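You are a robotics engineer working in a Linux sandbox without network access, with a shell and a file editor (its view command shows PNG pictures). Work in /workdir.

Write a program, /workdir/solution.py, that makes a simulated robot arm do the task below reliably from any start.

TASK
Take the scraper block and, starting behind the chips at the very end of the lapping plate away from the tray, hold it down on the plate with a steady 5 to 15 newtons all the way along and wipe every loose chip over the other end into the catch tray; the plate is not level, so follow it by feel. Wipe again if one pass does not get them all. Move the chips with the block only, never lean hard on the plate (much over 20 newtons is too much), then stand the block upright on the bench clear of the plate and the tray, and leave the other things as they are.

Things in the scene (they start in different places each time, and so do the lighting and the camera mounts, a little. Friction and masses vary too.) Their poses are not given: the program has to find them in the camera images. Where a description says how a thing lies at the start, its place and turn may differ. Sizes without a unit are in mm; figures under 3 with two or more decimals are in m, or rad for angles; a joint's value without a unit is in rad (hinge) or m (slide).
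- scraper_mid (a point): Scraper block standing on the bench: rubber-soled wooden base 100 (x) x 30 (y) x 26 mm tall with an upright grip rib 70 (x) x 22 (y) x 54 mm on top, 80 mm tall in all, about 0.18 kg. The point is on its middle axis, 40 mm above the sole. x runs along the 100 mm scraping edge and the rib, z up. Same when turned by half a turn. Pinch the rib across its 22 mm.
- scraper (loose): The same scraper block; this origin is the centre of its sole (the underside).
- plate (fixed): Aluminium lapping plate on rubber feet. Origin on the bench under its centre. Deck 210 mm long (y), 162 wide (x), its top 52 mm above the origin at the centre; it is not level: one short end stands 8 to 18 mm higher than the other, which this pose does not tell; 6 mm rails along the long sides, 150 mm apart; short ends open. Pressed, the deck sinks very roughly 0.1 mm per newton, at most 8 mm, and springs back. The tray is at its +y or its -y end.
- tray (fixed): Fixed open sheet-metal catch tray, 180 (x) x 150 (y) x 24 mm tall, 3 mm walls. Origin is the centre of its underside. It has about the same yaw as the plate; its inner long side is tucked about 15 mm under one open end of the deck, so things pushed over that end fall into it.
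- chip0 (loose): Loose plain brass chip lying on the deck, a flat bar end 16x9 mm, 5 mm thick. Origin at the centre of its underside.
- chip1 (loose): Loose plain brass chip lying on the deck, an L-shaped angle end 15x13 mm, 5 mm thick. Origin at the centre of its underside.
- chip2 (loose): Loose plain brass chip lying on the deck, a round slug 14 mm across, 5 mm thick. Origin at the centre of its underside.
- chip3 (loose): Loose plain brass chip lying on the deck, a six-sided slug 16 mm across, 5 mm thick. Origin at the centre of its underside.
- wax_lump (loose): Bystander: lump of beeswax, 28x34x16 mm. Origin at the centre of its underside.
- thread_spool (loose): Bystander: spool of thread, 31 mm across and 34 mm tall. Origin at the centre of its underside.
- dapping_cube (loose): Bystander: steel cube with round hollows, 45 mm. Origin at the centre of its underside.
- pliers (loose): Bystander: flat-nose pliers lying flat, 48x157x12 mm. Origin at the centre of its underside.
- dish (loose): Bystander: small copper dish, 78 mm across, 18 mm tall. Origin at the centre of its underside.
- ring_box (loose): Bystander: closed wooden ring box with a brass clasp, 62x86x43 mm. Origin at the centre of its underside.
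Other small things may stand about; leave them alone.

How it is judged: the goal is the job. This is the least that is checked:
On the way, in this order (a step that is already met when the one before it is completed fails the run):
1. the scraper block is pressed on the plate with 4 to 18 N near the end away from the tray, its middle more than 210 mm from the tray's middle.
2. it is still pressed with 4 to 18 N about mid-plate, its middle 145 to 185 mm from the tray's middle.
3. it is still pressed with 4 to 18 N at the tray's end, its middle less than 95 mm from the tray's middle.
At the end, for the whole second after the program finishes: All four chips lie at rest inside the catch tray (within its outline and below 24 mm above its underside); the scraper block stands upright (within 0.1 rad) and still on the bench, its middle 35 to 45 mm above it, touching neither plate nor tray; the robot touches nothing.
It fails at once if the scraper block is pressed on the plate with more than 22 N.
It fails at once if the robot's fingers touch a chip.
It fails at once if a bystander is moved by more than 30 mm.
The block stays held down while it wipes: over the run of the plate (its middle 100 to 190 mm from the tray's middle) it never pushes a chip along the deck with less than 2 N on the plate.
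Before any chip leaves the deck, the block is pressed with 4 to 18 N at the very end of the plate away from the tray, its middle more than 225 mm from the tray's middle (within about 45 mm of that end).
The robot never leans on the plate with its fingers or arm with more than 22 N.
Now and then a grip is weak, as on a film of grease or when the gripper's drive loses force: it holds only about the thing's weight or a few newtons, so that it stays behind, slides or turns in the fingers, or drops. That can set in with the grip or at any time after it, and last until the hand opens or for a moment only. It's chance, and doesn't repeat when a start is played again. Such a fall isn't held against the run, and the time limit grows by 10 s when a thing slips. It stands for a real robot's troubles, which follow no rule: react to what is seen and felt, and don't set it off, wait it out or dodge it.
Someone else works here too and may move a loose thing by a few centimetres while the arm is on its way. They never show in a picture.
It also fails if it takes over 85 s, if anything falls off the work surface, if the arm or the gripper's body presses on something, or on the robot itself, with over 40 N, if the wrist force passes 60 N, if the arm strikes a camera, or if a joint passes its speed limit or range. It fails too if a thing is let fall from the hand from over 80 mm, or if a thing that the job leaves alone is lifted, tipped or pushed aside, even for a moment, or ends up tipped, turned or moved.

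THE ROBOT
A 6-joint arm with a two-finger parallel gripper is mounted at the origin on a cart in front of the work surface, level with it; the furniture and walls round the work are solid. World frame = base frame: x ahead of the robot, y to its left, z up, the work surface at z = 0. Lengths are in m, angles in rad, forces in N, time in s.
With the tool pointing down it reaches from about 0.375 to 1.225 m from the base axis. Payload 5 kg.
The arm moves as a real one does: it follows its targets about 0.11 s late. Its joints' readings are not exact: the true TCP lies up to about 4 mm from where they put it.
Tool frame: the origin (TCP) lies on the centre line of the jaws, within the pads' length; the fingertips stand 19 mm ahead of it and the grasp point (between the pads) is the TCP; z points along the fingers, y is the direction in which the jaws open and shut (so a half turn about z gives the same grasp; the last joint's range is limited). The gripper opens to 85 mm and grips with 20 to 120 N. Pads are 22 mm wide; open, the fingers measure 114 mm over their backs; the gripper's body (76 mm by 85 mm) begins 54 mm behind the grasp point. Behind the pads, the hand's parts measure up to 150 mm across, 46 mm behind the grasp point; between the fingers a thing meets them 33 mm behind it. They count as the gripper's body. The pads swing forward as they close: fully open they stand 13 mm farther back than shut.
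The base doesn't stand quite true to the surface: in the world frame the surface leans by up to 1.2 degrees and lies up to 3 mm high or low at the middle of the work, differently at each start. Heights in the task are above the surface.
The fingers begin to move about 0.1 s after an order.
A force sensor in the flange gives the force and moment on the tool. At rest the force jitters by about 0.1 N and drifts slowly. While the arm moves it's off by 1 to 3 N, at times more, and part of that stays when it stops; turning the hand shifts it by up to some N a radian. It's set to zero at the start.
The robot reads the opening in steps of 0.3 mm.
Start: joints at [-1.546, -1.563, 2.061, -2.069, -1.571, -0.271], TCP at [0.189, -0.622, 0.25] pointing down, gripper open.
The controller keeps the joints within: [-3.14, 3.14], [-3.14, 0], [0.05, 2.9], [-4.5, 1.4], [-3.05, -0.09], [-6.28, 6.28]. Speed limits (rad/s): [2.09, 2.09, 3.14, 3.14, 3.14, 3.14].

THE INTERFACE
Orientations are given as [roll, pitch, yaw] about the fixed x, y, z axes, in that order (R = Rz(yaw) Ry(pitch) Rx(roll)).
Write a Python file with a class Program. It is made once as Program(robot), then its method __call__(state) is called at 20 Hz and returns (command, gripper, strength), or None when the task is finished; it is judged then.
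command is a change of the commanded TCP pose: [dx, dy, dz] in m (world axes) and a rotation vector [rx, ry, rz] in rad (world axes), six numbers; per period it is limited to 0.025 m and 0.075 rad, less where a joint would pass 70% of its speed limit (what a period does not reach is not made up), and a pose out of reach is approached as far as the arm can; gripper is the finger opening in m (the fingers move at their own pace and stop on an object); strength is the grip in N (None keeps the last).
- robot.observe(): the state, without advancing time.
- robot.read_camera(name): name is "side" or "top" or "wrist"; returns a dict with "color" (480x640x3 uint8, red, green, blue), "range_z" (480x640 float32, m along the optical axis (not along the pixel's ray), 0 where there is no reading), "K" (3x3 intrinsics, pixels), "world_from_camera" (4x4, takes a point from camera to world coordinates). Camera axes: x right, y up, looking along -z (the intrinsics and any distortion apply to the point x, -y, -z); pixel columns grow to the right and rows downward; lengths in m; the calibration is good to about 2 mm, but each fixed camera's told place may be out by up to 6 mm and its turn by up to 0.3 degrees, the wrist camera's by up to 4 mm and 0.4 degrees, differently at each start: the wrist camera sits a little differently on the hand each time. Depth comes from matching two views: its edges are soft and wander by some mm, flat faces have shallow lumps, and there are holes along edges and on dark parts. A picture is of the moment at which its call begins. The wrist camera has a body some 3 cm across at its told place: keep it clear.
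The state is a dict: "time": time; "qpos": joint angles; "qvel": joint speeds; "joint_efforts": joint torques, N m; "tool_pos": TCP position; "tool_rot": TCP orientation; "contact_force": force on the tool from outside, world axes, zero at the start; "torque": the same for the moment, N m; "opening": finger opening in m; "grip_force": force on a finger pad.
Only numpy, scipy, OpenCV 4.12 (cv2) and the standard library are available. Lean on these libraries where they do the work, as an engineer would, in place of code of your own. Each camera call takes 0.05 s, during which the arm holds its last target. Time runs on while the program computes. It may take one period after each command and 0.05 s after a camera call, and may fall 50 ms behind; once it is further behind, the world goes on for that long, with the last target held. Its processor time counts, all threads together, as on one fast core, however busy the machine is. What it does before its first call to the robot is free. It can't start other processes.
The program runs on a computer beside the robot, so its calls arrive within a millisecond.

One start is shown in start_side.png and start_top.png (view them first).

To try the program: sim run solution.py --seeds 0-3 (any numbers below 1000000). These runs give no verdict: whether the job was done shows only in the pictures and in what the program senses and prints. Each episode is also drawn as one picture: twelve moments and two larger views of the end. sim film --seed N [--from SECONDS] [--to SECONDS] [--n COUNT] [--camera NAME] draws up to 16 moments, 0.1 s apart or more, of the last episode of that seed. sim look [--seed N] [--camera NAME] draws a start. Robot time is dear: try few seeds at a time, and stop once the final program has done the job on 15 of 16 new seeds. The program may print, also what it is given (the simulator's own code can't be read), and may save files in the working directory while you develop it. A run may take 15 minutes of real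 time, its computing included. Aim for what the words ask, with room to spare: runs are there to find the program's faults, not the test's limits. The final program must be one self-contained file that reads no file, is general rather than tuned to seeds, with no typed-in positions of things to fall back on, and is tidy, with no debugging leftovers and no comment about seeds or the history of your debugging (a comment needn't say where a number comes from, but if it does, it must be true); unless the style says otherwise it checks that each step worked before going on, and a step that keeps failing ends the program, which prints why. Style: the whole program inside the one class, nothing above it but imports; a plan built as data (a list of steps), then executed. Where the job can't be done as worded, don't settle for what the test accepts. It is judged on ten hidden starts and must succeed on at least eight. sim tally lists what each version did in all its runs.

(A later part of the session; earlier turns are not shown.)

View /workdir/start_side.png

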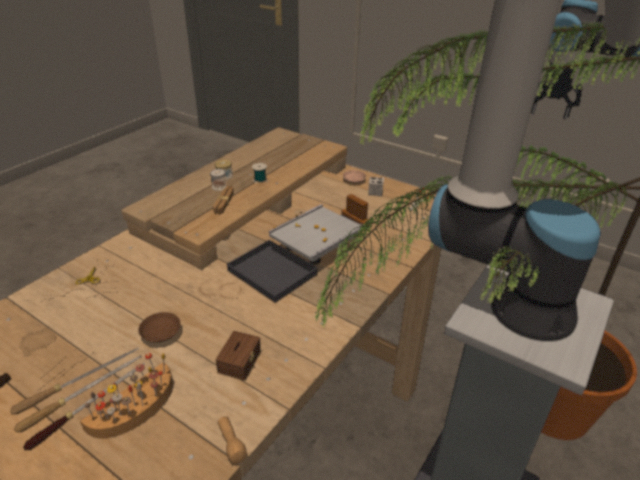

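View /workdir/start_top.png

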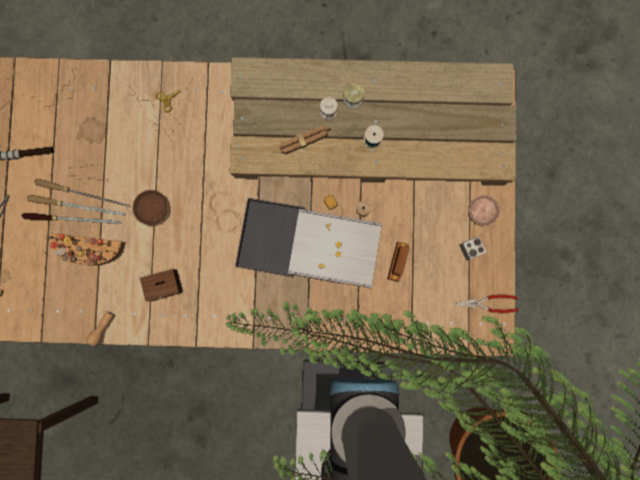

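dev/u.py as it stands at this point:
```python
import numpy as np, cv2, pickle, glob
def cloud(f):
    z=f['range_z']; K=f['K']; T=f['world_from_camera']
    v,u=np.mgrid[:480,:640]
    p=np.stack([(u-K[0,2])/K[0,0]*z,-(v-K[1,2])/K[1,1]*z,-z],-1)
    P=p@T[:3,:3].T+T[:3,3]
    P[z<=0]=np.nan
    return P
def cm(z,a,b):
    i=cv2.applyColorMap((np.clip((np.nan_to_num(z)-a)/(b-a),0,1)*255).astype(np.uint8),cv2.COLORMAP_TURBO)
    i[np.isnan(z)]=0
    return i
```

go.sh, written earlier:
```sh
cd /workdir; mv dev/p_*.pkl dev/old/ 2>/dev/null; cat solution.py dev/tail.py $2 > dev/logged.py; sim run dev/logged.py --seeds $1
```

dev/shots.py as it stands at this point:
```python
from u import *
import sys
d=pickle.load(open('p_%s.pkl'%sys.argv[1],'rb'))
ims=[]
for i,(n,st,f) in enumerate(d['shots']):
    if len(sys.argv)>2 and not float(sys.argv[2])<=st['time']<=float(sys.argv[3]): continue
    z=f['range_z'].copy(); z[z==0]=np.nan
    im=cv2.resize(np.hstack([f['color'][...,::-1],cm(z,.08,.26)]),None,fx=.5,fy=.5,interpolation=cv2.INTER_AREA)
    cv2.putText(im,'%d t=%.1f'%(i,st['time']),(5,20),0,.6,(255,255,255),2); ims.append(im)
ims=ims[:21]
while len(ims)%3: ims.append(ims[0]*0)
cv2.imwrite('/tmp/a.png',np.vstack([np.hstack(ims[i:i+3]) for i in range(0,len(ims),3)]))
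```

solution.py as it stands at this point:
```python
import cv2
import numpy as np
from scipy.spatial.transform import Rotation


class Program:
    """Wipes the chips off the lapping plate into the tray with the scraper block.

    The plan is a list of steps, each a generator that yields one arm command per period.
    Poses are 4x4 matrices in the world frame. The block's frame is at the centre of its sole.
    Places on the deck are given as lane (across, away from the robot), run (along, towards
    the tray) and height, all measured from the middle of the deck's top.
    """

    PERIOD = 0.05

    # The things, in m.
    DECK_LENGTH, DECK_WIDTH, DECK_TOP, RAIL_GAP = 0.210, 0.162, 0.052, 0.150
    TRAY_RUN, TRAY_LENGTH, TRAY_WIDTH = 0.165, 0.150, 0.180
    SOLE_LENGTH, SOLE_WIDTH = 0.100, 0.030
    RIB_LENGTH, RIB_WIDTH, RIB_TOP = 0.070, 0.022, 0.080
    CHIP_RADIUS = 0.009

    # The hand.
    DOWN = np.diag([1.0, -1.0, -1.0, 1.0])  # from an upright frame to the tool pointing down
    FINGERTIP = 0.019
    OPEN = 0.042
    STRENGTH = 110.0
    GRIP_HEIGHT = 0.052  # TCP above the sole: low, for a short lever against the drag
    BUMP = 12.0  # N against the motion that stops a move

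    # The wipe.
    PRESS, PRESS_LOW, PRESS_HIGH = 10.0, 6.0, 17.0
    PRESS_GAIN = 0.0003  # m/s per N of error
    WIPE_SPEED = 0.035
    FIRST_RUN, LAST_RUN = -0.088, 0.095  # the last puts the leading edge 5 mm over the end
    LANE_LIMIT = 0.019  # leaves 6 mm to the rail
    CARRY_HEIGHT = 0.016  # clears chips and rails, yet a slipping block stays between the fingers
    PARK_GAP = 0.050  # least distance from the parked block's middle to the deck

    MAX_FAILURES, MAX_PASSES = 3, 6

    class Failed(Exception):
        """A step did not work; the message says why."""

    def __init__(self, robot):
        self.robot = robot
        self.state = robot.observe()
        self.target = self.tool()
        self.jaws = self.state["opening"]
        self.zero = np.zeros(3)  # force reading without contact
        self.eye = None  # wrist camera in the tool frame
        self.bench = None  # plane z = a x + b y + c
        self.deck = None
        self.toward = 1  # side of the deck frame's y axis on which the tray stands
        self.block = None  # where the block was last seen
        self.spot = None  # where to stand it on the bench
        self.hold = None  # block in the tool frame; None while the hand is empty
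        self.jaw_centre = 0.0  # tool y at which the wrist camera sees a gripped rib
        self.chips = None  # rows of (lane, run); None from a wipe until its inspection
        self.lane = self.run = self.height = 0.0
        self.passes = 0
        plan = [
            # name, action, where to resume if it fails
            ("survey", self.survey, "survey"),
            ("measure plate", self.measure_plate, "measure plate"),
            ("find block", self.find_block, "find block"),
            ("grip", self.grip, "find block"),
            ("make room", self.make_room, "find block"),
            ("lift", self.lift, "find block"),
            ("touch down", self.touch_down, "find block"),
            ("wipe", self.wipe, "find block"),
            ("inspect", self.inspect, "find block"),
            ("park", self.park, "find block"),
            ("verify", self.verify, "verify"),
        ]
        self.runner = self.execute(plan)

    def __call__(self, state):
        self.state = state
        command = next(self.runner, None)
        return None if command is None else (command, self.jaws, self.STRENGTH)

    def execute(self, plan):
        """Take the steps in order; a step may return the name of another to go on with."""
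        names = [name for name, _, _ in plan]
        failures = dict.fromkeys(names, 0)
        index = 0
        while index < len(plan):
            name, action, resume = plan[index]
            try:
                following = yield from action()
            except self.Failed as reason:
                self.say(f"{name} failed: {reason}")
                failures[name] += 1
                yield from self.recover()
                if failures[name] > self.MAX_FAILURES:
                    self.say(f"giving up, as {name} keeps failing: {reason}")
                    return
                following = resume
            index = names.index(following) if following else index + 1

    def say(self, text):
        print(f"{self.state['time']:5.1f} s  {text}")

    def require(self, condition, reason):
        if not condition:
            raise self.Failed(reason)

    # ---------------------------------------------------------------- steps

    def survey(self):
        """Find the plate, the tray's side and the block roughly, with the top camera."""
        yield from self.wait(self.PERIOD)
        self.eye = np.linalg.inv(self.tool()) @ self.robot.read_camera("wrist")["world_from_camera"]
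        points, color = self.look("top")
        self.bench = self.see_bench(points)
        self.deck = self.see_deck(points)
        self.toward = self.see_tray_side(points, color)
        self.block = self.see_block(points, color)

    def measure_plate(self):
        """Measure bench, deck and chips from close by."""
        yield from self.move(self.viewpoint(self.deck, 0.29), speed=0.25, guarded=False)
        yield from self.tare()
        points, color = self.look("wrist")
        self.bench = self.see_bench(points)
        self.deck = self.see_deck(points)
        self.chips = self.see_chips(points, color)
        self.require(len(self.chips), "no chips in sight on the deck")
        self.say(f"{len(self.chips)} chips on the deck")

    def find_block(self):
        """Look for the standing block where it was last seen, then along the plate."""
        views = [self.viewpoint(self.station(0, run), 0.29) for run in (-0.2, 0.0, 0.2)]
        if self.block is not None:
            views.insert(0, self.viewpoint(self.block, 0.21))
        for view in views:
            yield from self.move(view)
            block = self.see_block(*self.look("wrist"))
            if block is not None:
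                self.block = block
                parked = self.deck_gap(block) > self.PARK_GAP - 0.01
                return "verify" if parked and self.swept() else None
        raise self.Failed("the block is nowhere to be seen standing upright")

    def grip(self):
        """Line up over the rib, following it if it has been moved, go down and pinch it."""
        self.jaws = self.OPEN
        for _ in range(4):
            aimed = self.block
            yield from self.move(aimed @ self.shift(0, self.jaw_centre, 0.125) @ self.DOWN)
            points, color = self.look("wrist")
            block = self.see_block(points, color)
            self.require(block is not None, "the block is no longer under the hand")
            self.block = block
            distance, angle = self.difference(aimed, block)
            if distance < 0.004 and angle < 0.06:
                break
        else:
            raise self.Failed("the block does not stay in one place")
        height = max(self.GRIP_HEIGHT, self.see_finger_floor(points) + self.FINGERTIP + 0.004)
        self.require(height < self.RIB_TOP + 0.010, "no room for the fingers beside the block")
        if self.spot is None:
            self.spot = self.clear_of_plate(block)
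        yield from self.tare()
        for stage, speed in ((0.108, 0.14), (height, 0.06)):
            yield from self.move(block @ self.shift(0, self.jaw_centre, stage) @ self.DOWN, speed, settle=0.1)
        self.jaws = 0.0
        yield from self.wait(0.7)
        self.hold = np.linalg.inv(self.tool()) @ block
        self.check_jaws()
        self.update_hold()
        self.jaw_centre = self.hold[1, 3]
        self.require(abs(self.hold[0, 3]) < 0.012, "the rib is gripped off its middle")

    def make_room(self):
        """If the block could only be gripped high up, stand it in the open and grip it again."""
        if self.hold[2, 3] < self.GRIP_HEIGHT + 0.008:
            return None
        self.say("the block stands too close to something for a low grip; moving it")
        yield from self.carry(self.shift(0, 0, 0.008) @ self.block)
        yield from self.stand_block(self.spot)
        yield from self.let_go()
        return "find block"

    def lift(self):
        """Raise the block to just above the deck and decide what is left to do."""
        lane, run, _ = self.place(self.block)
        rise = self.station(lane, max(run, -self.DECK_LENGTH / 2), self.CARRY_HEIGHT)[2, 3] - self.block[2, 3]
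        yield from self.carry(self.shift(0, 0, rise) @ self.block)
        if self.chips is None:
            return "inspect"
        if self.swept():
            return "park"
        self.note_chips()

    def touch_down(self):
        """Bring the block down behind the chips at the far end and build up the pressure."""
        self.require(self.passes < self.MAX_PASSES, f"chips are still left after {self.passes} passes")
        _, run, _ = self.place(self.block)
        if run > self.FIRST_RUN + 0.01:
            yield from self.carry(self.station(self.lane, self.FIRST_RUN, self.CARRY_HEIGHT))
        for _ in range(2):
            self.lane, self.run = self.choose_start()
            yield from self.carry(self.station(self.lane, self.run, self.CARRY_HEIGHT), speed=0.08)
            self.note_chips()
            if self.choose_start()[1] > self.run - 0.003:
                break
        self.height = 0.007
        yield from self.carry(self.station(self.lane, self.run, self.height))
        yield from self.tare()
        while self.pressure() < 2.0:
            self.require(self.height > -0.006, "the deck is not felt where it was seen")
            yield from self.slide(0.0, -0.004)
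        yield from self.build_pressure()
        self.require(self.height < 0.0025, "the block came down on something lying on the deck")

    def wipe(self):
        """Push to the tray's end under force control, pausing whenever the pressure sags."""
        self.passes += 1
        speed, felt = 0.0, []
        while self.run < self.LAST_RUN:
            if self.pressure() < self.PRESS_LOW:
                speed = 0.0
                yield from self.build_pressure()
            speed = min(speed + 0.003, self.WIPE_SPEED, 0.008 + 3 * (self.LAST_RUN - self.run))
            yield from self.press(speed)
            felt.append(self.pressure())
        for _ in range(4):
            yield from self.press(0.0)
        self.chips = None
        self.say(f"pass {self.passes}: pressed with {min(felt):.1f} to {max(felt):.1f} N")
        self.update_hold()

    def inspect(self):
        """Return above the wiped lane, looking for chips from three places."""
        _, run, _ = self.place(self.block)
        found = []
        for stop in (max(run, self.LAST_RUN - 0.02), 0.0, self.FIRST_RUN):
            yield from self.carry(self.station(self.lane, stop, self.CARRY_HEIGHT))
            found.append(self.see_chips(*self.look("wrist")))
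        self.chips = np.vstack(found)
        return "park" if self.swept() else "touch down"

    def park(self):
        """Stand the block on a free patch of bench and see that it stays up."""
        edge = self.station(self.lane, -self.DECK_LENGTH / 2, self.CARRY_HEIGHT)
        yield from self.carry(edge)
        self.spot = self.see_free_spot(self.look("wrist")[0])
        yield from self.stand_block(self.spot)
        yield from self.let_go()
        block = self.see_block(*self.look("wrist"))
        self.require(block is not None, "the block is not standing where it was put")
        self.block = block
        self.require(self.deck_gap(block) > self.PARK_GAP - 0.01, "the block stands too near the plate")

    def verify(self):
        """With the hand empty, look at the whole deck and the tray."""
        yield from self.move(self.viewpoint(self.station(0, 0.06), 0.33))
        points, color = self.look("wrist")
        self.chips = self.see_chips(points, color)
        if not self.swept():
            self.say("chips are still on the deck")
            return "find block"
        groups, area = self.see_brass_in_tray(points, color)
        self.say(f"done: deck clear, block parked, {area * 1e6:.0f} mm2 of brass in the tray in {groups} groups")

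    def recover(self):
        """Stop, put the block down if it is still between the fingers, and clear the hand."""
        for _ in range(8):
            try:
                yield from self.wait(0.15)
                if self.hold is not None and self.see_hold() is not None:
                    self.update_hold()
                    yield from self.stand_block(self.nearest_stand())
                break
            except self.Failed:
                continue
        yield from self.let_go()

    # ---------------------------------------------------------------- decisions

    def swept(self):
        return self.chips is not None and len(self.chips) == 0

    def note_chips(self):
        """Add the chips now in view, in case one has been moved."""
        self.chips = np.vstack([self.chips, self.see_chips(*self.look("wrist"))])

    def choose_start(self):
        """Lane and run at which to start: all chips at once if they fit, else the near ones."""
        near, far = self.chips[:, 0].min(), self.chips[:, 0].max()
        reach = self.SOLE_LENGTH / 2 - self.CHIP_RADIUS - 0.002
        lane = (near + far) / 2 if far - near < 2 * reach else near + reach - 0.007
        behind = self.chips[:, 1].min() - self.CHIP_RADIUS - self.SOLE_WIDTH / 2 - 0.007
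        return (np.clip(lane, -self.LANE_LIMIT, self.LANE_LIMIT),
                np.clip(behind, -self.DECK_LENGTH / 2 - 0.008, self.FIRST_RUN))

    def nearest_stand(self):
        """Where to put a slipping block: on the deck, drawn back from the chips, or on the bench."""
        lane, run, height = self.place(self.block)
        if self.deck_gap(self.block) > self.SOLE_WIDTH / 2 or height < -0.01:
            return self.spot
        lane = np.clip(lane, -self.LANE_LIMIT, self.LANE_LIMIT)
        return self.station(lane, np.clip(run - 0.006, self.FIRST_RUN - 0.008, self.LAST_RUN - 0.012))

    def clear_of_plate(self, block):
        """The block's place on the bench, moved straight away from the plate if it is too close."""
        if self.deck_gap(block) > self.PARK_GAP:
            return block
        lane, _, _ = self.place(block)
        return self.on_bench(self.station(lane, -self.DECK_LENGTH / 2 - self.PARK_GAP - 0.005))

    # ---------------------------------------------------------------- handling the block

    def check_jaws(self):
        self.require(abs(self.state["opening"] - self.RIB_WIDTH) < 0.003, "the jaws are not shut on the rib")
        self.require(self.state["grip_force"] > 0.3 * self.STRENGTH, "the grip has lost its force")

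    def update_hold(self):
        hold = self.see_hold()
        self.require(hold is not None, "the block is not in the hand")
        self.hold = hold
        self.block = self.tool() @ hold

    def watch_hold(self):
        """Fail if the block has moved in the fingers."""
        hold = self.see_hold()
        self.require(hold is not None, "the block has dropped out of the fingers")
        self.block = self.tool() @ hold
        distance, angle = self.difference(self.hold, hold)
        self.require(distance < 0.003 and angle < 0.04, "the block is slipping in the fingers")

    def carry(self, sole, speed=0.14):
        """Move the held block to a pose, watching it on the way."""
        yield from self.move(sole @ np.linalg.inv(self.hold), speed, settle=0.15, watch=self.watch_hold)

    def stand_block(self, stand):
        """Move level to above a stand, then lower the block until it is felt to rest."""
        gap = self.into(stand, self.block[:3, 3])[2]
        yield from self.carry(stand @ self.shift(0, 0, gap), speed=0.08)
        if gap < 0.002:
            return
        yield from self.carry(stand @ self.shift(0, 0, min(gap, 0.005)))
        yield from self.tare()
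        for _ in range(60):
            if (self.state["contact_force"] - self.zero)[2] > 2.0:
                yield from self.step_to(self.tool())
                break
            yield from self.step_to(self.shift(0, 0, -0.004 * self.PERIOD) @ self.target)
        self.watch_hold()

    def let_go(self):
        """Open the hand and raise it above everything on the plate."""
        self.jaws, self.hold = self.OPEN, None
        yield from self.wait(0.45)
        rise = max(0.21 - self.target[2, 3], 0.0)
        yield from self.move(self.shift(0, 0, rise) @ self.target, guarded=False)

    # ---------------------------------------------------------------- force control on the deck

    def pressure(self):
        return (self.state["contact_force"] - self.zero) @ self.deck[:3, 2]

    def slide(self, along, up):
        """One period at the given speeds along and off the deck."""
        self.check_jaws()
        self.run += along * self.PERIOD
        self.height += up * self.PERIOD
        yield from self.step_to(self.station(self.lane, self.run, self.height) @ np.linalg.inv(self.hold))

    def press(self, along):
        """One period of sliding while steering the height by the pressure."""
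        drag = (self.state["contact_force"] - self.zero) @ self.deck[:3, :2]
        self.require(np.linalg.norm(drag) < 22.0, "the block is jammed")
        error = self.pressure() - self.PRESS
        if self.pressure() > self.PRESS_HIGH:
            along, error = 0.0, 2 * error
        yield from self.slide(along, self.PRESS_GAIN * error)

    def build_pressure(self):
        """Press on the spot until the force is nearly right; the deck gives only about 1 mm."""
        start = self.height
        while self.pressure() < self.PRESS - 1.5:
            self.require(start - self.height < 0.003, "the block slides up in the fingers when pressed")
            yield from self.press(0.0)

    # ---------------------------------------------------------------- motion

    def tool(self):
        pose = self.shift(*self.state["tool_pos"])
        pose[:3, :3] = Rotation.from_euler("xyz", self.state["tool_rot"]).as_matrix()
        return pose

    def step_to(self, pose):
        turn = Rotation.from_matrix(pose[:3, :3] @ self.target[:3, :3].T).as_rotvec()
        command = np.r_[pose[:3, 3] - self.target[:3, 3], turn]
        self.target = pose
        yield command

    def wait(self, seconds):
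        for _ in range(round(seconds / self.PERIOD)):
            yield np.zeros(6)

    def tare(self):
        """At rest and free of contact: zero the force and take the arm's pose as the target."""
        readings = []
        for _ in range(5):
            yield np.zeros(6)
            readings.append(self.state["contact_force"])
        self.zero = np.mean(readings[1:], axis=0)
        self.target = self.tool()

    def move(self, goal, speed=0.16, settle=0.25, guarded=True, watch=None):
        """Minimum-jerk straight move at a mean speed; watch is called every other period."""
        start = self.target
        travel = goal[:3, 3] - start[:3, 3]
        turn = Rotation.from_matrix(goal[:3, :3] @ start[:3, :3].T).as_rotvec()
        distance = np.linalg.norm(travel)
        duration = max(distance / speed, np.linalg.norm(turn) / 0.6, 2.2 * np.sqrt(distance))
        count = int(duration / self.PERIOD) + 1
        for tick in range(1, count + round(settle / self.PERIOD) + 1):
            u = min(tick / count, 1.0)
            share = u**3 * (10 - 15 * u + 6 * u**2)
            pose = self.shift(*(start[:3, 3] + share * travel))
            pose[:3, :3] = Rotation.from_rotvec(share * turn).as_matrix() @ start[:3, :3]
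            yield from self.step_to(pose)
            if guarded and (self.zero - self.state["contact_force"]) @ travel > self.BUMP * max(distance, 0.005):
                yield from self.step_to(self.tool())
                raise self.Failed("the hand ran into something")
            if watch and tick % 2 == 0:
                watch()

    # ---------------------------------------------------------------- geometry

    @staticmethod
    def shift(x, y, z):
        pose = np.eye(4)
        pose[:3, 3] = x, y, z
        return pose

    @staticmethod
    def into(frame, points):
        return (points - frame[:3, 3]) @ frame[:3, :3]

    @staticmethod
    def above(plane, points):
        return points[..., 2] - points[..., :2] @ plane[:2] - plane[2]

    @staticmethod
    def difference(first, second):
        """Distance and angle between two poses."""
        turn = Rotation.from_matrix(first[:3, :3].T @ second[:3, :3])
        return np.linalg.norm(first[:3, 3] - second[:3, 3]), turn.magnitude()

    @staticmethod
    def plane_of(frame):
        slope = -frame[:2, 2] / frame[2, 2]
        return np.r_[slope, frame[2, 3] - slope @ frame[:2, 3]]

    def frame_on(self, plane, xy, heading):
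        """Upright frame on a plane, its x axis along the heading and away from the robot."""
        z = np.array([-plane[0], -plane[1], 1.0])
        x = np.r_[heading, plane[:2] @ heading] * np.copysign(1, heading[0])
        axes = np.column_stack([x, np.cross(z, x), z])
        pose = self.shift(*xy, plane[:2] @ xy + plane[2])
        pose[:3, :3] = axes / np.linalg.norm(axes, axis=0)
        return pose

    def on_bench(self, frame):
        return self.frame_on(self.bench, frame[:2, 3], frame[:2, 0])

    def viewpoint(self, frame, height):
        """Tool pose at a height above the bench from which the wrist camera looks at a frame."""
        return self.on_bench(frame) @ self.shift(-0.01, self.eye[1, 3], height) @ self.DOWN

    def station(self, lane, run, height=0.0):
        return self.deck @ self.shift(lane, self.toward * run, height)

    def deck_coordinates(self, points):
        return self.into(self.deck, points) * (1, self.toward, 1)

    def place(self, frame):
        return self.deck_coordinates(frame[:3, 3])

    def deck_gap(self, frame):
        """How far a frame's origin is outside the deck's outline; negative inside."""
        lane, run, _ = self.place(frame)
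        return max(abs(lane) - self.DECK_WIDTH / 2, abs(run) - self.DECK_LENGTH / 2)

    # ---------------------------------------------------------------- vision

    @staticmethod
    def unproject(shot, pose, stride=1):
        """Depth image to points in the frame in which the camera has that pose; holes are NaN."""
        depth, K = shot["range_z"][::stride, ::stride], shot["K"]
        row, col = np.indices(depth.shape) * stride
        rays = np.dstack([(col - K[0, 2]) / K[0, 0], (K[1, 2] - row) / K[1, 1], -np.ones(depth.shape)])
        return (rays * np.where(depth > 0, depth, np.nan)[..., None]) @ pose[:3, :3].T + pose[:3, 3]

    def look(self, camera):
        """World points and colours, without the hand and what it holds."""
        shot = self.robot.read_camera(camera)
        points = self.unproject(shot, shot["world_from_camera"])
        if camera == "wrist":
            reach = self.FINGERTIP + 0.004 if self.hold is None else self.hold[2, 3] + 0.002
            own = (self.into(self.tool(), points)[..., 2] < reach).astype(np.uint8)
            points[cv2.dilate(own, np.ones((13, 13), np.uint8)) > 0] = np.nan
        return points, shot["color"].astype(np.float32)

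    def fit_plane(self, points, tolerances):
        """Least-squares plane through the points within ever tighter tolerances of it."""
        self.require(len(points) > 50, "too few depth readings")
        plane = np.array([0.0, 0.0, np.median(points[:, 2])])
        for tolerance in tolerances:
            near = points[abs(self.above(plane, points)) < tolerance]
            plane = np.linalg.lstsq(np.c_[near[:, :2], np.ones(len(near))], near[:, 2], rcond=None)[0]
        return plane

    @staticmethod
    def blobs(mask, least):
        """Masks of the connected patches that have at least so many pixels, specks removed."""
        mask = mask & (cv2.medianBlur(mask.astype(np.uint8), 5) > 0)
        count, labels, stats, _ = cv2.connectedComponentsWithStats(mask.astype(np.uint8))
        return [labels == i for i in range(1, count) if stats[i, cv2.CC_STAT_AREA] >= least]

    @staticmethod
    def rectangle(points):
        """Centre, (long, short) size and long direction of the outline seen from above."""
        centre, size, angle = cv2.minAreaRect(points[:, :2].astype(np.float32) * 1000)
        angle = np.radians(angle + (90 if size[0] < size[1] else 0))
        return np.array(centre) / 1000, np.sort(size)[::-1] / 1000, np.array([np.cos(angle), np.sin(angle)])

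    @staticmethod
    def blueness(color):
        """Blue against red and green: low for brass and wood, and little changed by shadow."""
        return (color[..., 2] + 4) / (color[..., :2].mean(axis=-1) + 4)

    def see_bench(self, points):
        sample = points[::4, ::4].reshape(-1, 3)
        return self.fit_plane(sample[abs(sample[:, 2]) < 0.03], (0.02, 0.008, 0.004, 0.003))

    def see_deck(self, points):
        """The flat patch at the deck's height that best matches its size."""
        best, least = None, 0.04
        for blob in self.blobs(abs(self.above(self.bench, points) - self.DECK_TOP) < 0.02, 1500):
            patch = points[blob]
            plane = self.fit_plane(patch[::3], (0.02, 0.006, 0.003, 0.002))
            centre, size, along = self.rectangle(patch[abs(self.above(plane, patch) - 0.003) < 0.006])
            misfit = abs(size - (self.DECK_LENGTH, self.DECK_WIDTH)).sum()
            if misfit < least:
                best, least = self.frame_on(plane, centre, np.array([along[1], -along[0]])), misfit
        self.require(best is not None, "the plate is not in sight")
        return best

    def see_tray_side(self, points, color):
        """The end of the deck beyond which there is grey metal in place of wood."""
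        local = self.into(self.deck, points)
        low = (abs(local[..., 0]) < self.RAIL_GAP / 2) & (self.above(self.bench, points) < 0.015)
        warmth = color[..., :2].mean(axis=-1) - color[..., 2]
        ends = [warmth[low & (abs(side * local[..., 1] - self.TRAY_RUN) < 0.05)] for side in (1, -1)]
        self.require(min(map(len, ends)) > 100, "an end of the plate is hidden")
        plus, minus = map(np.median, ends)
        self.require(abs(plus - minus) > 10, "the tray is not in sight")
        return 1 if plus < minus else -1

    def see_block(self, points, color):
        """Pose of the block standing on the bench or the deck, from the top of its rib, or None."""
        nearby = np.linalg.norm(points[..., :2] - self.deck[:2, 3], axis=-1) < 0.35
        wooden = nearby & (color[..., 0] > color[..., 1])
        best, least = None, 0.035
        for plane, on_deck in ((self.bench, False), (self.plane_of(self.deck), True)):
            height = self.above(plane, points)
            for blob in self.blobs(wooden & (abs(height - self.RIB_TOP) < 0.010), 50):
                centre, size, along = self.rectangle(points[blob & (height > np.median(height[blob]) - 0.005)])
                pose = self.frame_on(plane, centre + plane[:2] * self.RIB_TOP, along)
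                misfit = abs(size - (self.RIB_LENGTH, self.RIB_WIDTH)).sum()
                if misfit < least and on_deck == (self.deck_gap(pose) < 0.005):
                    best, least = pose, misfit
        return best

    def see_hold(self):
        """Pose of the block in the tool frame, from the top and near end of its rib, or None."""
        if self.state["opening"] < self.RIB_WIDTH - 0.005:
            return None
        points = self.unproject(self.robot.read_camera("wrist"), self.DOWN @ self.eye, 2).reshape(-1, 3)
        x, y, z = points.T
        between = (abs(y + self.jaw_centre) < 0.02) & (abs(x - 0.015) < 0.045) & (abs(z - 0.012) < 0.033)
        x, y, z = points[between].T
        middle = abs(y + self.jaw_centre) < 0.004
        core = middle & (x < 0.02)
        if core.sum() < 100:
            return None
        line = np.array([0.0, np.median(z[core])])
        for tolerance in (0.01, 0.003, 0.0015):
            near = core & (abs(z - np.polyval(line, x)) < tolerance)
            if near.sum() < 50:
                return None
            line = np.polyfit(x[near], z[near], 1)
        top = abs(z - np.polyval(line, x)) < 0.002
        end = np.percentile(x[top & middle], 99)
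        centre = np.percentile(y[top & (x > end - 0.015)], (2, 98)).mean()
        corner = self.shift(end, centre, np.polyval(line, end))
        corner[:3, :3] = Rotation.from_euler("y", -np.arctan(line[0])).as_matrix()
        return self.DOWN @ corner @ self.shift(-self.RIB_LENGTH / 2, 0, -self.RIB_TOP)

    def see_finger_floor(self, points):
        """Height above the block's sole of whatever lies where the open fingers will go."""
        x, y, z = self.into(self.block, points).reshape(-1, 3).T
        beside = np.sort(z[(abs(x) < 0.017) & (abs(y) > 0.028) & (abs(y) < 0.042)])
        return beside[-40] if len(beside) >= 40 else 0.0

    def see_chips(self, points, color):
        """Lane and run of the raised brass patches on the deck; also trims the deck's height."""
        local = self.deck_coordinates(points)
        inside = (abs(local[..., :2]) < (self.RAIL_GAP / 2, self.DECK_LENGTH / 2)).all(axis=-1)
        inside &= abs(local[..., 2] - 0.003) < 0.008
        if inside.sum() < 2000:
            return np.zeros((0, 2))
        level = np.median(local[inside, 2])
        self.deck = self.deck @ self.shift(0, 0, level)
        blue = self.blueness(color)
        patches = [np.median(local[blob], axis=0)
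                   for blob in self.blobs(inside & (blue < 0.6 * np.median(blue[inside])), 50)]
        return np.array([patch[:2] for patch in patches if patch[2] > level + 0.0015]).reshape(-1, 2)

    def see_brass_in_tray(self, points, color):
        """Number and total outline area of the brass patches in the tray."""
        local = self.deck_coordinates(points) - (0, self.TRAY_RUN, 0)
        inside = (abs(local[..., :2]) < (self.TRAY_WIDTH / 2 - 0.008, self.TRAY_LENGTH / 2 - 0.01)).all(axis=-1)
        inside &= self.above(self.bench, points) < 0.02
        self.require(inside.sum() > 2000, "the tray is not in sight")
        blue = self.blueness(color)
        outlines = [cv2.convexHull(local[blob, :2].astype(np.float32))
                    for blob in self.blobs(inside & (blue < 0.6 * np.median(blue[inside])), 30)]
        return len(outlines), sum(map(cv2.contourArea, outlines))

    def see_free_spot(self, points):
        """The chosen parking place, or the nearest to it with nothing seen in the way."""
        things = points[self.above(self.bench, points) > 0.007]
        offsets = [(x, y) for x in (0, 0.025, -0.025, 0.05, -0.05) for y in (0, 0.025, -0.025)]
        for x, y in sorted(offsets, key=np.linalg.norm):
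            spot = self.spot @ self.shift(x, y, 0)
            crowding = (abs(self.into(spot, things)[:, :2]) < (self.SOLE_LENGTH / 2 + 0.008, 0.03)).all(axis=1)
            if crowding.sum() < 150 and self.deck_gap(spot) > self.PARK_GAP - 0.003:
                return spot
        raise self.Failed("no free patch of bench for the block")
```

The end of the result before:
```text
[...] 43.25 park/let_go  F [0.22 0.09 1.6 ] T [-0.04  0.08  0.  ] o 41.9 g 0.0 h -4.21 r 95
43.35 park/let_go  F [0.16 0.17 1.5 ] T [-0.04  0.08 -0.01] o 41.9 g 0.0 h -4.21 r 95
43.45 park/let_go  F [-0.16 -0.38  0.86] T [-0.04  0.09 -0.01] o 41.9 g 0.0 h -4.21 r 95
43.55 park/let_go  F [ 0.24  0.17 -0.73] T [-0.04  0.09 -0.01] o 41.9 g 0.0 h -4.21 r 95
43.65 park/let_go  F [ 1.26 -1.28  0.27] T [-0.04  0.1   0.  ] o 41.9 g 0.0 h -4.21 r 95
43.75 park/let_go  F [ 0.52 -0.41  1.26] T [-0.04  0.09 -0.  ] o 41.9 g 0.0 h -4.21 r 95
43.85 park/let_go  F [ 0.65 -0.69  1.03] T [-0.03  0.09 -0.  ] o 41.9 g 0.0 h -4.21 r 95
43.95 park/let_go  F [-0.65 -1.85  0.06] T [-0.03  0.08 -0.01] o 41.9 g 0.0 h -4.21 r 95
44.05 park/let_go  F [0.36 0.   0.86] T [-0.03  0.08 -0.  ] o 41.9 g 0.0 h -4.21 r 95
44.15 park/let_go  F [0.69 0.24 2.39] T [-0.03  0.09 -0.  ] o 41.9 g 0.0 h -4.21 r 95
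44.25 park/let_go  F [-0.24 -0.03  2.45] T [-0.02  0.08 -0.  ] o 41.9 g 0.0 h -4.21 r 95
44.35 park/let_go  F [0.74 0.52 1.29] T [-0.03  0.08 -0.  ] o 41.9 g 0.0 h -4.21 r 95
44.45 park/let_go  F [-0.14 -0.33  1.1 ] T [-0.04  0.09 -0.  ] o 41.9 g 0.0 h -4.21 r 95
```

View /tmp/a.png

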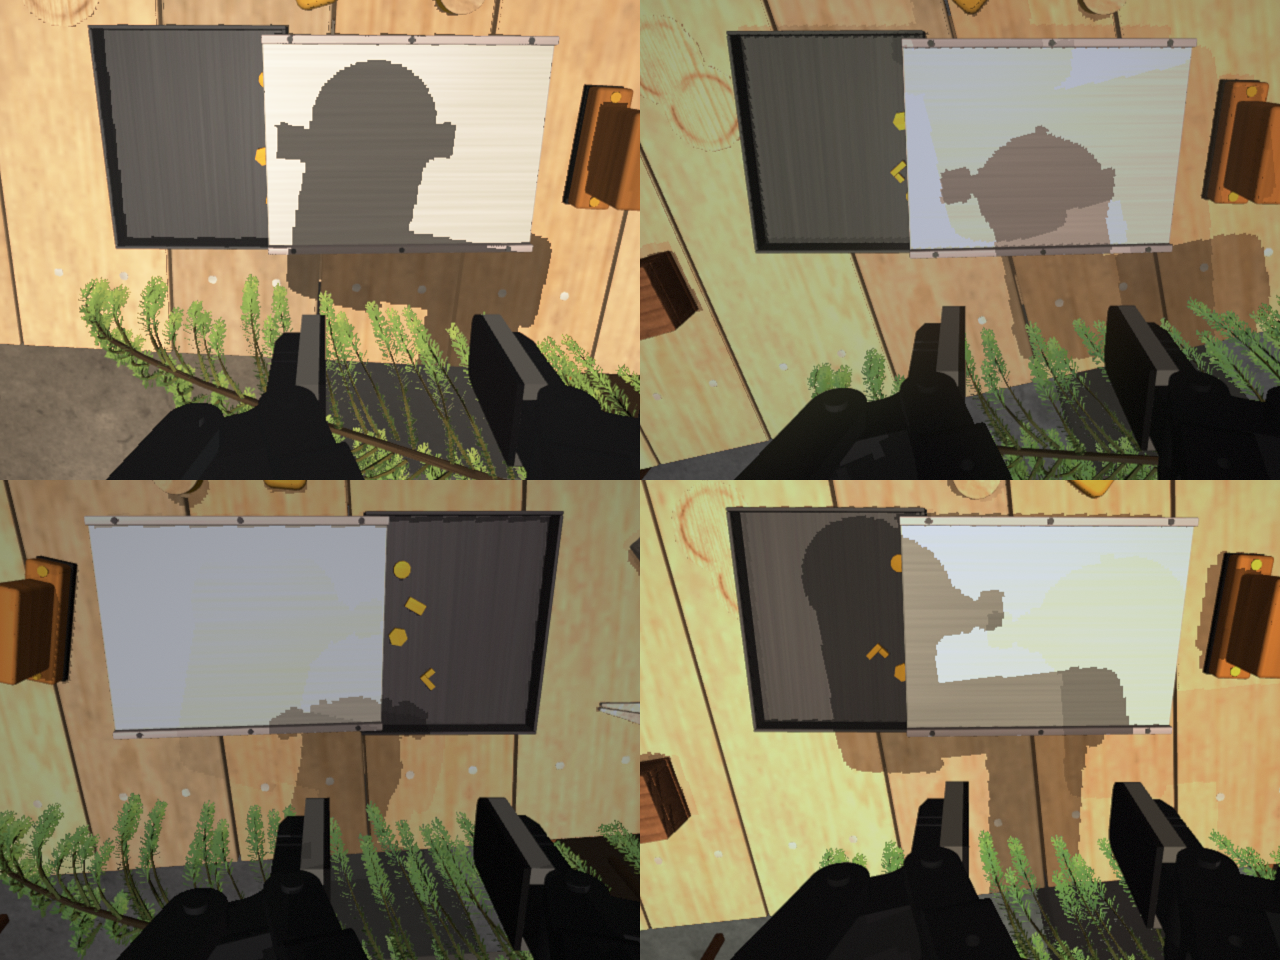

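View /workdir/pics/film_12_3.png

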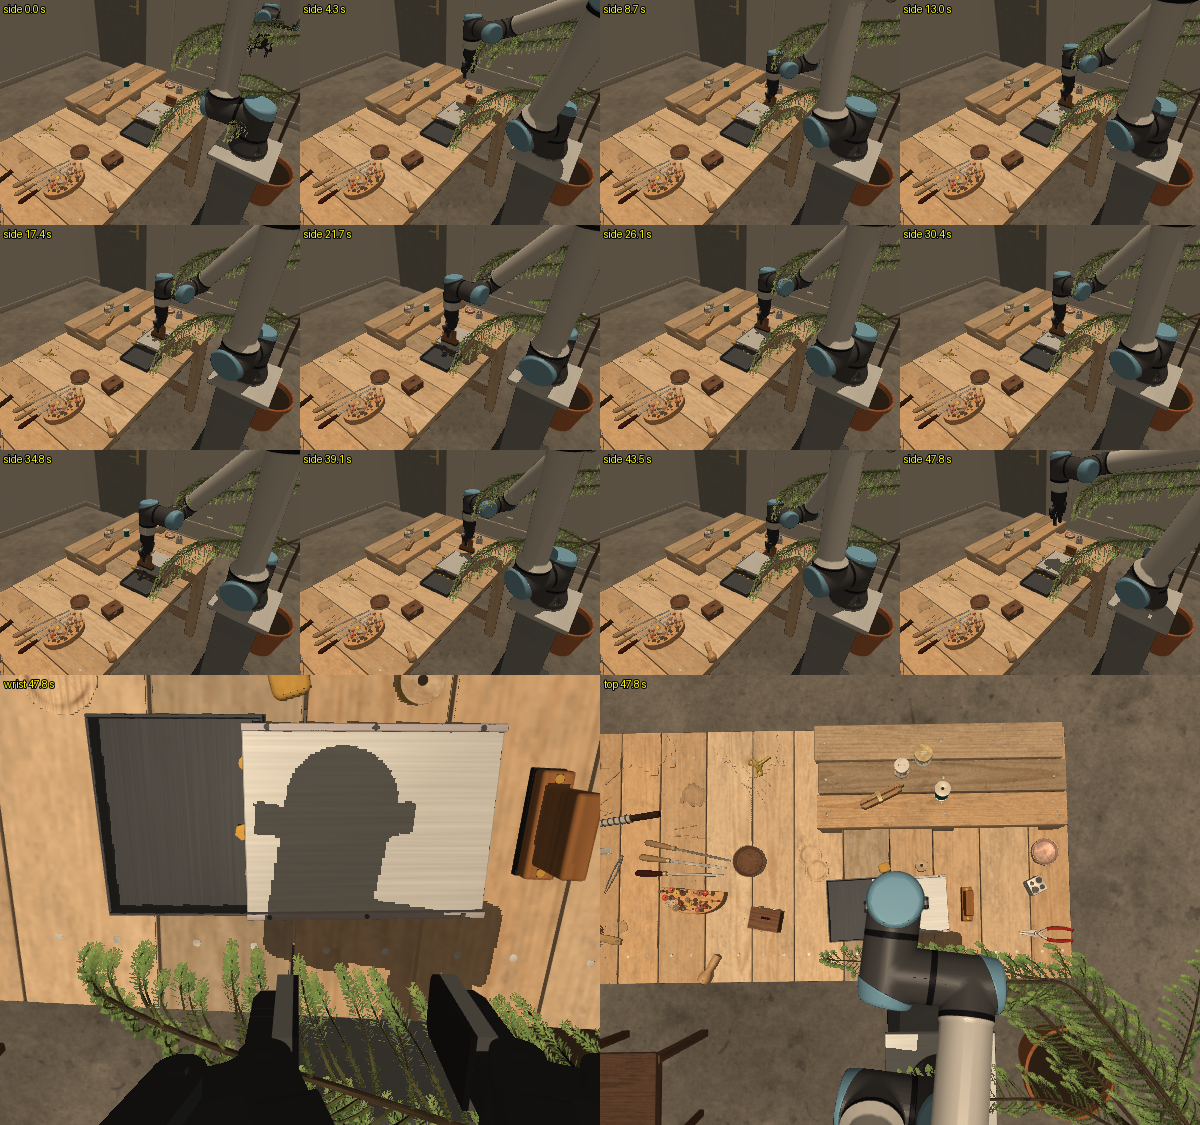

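```bash
cd /workdir; python3 - <<'E'
s=open('solution.py').read()
def rep(a,b):
    global s
    assert s.count(a)==1,a
    s=s.replace(a,b)
rep('''    PRESS_GAIN = 0.0003  # m/s per N of error
''','''    PRESS_GAIN = 0.0003  # m/s off the deck per N of error
    GRADE_GAIN = 0.16  # change of the felt slope per N of error and m of travel
    CREEP = 0.002  # m/s when about to make contact
''')
rep('''        self.lane = self.run = self.height = 0.0
''','''        self.lane = self.run = self.height = 0.0
        self.grade = 0.0  # felt slope of the deck, on top of the seen one
''')
rep('''        if self.spot is None:
            self.spot = self.clear_of_plate(block)
        yield from self.tare()
''','''        yield from self.tare()
''')
rep('''        self.hold = np.linalg.inv(self.tool()) @ block
        self.check_jaws()
        self.update_hold()
        self.jaw_centre = self.hold[1, 3]
        self.require(abs(self.hold[0, 3]) < 0.012, "the rib is gripped off its middle")
''','''        self.check_jaws()
        hold = self.see_hold()
        self.require(hold is not None and abs(hold[0, 3]) < 0.012, "the rib is not squarely between the pads")
        self.take_hold(hold)
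        self.jaw_centre = hold[1, 3]
        if self.spot is None:
            self.spot = self.clear_of_plate(self.block)
''')
rep('''    def update_hold(self):
        hold = self.see_hold()
        self.require(hold is not None, "the block is not in the hand")
''','''    def take_hold(self, hold):
        self.require(hold is not None, "the block is not in the hand")
''')
rep('''N")
        self.update_hold()
''','''N")
        self.take_hold(self.see_hold())
''')
rep('''                if self.hold is not None and self.see_hold() is not None:
                    self.update_hold()
''','''                hold = None if self.hold is None else self.see_hold()
                if hold is not None:
                    self.take_hold(hold)
''')
rep('''        self.height = 0.007
''','''        self.height, self.grade = 0.006, 0.0
''')
rep('''            yield from self.slide(0.0, -0.004)
        yield from self.build_pressure()
        self.require(self.height < 0.0025, "the block came down on something lying on the deck")
''','''            yield from self.slide(0.0, -self.CREEP * (2 if self.height > 0.0005 else 1))
        yield from self.build_pressure()
        self.require(self.height < 0.0015, "the block came down on something lying on the deck")
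        for _ in range(5):
            yield from self.press(0.0)
''')
rep('''            speed = min(speed + 0.003, self''','''            speed = min(1.2 * speed + 0.0005, self''')
rep('''        yield from self.slide(along, self.PRESS_GAIN * error)
''','''        self.grade = np.clip(self.grade + self.GRADE_GAIN * error * along * self.PERIOD, -0.03, 0.03)
        yield from self.slide(along, self.PRESS_GAIN * error + self.grade * along)
''')
rep("min(gap, 0.005)","min(gap, 0.003)")
rep("self.shift(0, 0, -0.004 * self.PERIOD)","self.shift(0, 0, -self.CREEP * self.PERIOD)")
rep("for _ in range(60):","for _ in range(70):")
rep('''        """With the hand empty, look at the whole deck and the tray."""
        yield from self.move(self.viewpoint(self.station(0, 0.06), 0.33))
''','''        """With the hand empty, look at the whole deck, aslant so as to see into the tray under its end."""
        yield from self.move(self.viewpoint(self.station(0, 0.03), 0.31, -0.4 * self.toward), speed=0.2)
''')
rep('''    def viewpoint(self, frame, height):
        """Tool pose at a height above the bench from which the wrist camera looks at a frame."""
        return self.on_bench(frame) @ self.shift(-0.01, self.eye[1, 3], height) @ self.DOWN
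''','''    def viewpoint(self, frame, distance, lean=0.0):
        """Tool pose from which the wrist camera looks at the bench under a frame."""
        pose = self.on_bench(frame)
        pose[:3, :3] = pose[:3, :3] @ Rotation.from_euler("x", lean).as_matrix()
        return pose @ self.shift(-0.01, self.eye[1, 3], distance) @ self.DOWN
''')
rep("self.TRAY_LENGTH / 2 - 0.01)","self.TRAY_LENGTH / 2 - 0.004)")
open('solution.py','w').write(s)
E
cat > dev/ends.py <<'E'
from u import *
fs=sorted(glob.glob('p_*.pkl'));im=[]
for f in fs:
    i=pickle.load(open(f,'rb'))['shots'][-1][2]['color'][:360,:,::-1].copy();cv2.putText(i,f,(5,20),0,.6,(255,255,255),2);im.append(i)
while len(im)%3: im.append(im[0]*0)
cv2.imwrite('/tmp/a.png',np.vstack([np.hstack(im[i:i+3]) for i in range(0,len(im),3)]))
E
sh dev/go.sh 7-12 | grep -v drawn; cd dev; python3 ends.py
```

View /tmp/a.png

```text
seed 7: ran (50.11 s, 0.06 s of it while the program computed)
  peaks (forces smoothed over 0.04 s; joint_speed as a share of its limit): {'wrist_N': 11.33, 'joint_speed': 0.49}
  printed:
      4.0 s  4 chips on the deck
      4.0 s     [dev] id [539. 144.] chips [[50.0, -31.0], [18.0, 27.0], [-12.0, -36.0], [-46.0, -5.0]] top block [  12. -157.  -61.] slope -0.072
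      8.8 s     [dev] found [   7. -160.  -60.] gripped [   8. -163.  -61.] hold [ 0.4 -2.7 52.9]
     15.9 s     [dev] lane -13.5 run -88.0 h -2.09 hold [ 0.4 -2.7 52.9]
     22.1 s  pass 1: pressed with 6.7 to 12.2 N
     25.4 s     [dev] end h -1.61 hold [ 0.5 -2.5 52.9] resid -0.3 chips [[52.0, -29.0], [51.0, -31.0], [51.0, -31.0]]
     30.2 s     [dev] lane 19.0 run -88.0 h -1.97 hold [ 0.5 -2.5 52.9]
     36.4 s  pass 2: pressed with 8.1 to 11.7 N
     39.6 s     [dev] end h -1.72 hold [ 0.1 -2.5 52.9] resid -0.2 chips []
     48.7 s  done: deck clear, block parked, 613 mm2 of brass in the tray in 4 groups
seed 8: ran (55.51 s, 0.06 s of it while the program computed)
  peaks (forces smoothed over 0.04 s; joint_speed as a share of its limit): {'wrist_N': 12.38, 'joint_speed': 0.5}
  printed:
      4.0 s  4 chips on the deck
      4.0 s     [dev] id [525. 151.] chips [[48.0, -2.0], [17.0, -12.0], [-13.0, 13.0], [-42.0, -3.0]] top block [   6. -170.  -34.] slope 0.078
      8.8 s  grip failed: the grip has lost its force
     14.8 s     [dev] found [   6. -164.  -39.] gripped [   6. -161.  -39.] hold [ 0.4 -2.7 51.9]
     21.5 s     [dev] lane -10.0 run -88.0 h -1.98 hold [ 0.4 -2.7 51.9]
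     27.6 s  pass 1: pressed with 8.1 to 11.4 N
     31.1 s     [dev] end h -2.87 hold [ 0.3 -2.7 51.8] resid -1.0 chips [[53.0, -1.0], [54.0, -1.0]]
     36.0 s     [dev] lane 19.0 run -88.0 h -1.91 hold [ 0.3 -2.7 51.8]
     42.1 s  pass 2: pressed with 7.9 to 11.1 N
     45.5 s     [dev] end h -2.74 hold [ 0.4 -2.7 51.8] resid -0.2 chips []
     54.1 s  done: deck clear, block parked, 466 mm2 of brass in the tray in 4 groups
seed 9: ran (50.68 s, 0.08 s of it while the program computed)
  peaks (forces smoothed over 0.04 s; joint_speed as a share of its limit): {'wrist_N': 10.6, 'joint_speed': 0.49}
  printed:
      4.2 s  4 chips on the deck
      4.2 s     [dev] id [580. 163.] chips [[53.0, -6.0], [11.0, -57.0], [-12.0, -12.0], [-40.0, -23.0]] top block [  20. -161.  -71.] slope -0.070
      9.1 s     [dev] found [   6. -164.  -64.] gripped [   6. -164.  -65.] hold [ 0.1  0.3 53.2]
     16.2 s     [dev] lane -7.9 run -88.0 h -2.02 hold [ 0.1  0.3 53.2]
     22.4 s  pass 1: pressed with 8.0 to 11.1 N
     25.7 s     [dev] end h -2.19 hold [ 0.   0.3 53.2] resid -0.1 chips [[54.0, -6.0], [53.0, -6.0], [52.0, -8.0]]
     30.7 s     [dev] lane 19.0 run -88.0 h -2.10 hold [ 0.   0.3 53.2]
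     36.9 s  pass 2: pressed with 8.4 to 11.4 N
     40.1 s     [dev] end h -2.27 hold [-0.2  0.3 53.2] resid -0.7 chips []
     49.2 s  done: deck clear, block parked, 546 mm2 of brass in the tray in 4 groups
seed 10: ran (48.11 s, 0.06 s of it while the program computed)
  peaks (forces smoothed over 0.04 s; joint_speed as a share of its limit): {'wrist_N': 14.84, 'joint_speed': 0.47}
  printed:
      3.8 s  4 chips on the deck
      3.8 s     [dev] id [556.  85.] chips [[47.0, 9.0], [18.0, 34.0], [-18.0, 31.0], [-42.0, 33.0]] top block [  12. -171.  -43.] slope 0.073
      8.7 s     [dev] found [   8. -163.  -42.] gripped [   8. -160.  -42.] hold [-0.3 -3.7 52.3]
     14.5 s     [dev] lane -9.5 run -88.0 h -0.80 hold [-0.3 -3.7 52.3]
     21.2 s  pass 1: pressed with 6.0 to 11.2 N
     24.6 s     [dev] end h -3.19 hold [-0.3 -3.8 52.3] resid 0.0 chips [[48.0, 11.0], [49.0, 8.0], [49.0, 8.0]]
     28.7 s     [dev] lane 19.0 run -88.0 h -0.84 hold [-0.3 -3.8 52.3]
     34.9 s  pass 2: pressed with 6.8 to 11.0 N
     38.2 s     [dev] end h -3.13 hold [-0.4 -3.7 52.3] resid -0.7 chips []
     46.7 s  done: deck clear, block parked, 586 mm2 of brass in the tray in 4 groups
seed 11: ran (48.66 s, 0.06 s of it while the program computed)
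  peaks (forces smoothed over 0.04 s; joint_speed as a share of its limit): {'wrist_N': 16.24, 'joint_speed': 0.5}
  printed:
      3.8 s  4 chips on the deck
      3.8 s     [dev] id [511. 107.] chips [[46.0, 23.0], [16.0, 4.0], [-10.0, 5.0], [-50.0, 22.0]] top block [   4. -171.  -43.] slope 0.038
      8.7 s     [dev] found [   6. -164.  -44.] gripped [   6. -164.  -46.] hold [-0.3 -0.3 53.5]
     15.1 s     [dev] lane -18.0 run -88.0 h -1.55 hold [-0.3 -0.3 53.5]
     21.2 s  pass 1: pressed with 7.1 to 11.7 N
     24.6 s     [dev] end h -1.89 hold [-0.2 -0.3 53.5] resid -0.7 chips [[47.0, 24.0], [48.0, 23.0], [49.0, 23.0]]
     29.2 s     [dev] lane 19.0 run -88.0 h -1.65 hold [-0.2 -0.3 53.5]
     35.4 s  pass 2: pressed with 6.9 to 11.5 N
     38.7 s     [dev] end h -1.99 hold [-0.1 -0.3 53.6] resid -0.4 chips []
     47.2 s  done: deck clear, block parked, 551 mm2 of brass in the tray in 4 groups
seed 12: ran (55.82 s, 0.07 s of it while the program computed)
  peaks (forces smoothed over 0.04 s; joint_speed as a share of its limit): {'wrist_N': 12.54, 'joint_speed': 0.52}
  printed:
      4.0 s  4 chips on the deck
      4.0 s     [dev] id [522. 150.] chips [[52.0, -27.0], [26.0, -30.0], [-17.0, 20.0], [-47.0, 2.0]] top block [  -3. -161.  -70.] slope -0.053
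      8.8 s  grip failed: the grip has lost its force
     14.8 s     [dev] found [  -2. -164.  -61.] gripped [  -0. -165.  -62.] hold [-0.  -1.4 53.6]
     21.7 s     [dev] lane -14.6 run -88.0 h -1.77 hold [-0.  -1.4 53.6]
     27.9 s  pass 1: pressed with 7.5 to 12.3 N
     31.1 s     [dev] end h -0.86 hold [ 0.2 -1.5 53.6] resid -0.7 chips [[54.0, -26.0], [53.0, -27.0], [52.0, -27.0]]
     35.8 s     [dev] lane 19.0 run -88.0 h -1.66 hold [ 0.2 -1.5 53.6]
     42.0 s  pass 2: pressed with 7.7 to 12.2 N
     45.2 s     [dev] end h -0.80 hold [ 0.3 -1.5 53.6] resid 0.2 chips []
     54.4 s  done: deck clear, block parked, 604 mm2 of brass in the tray in 4 groups
6 run
```

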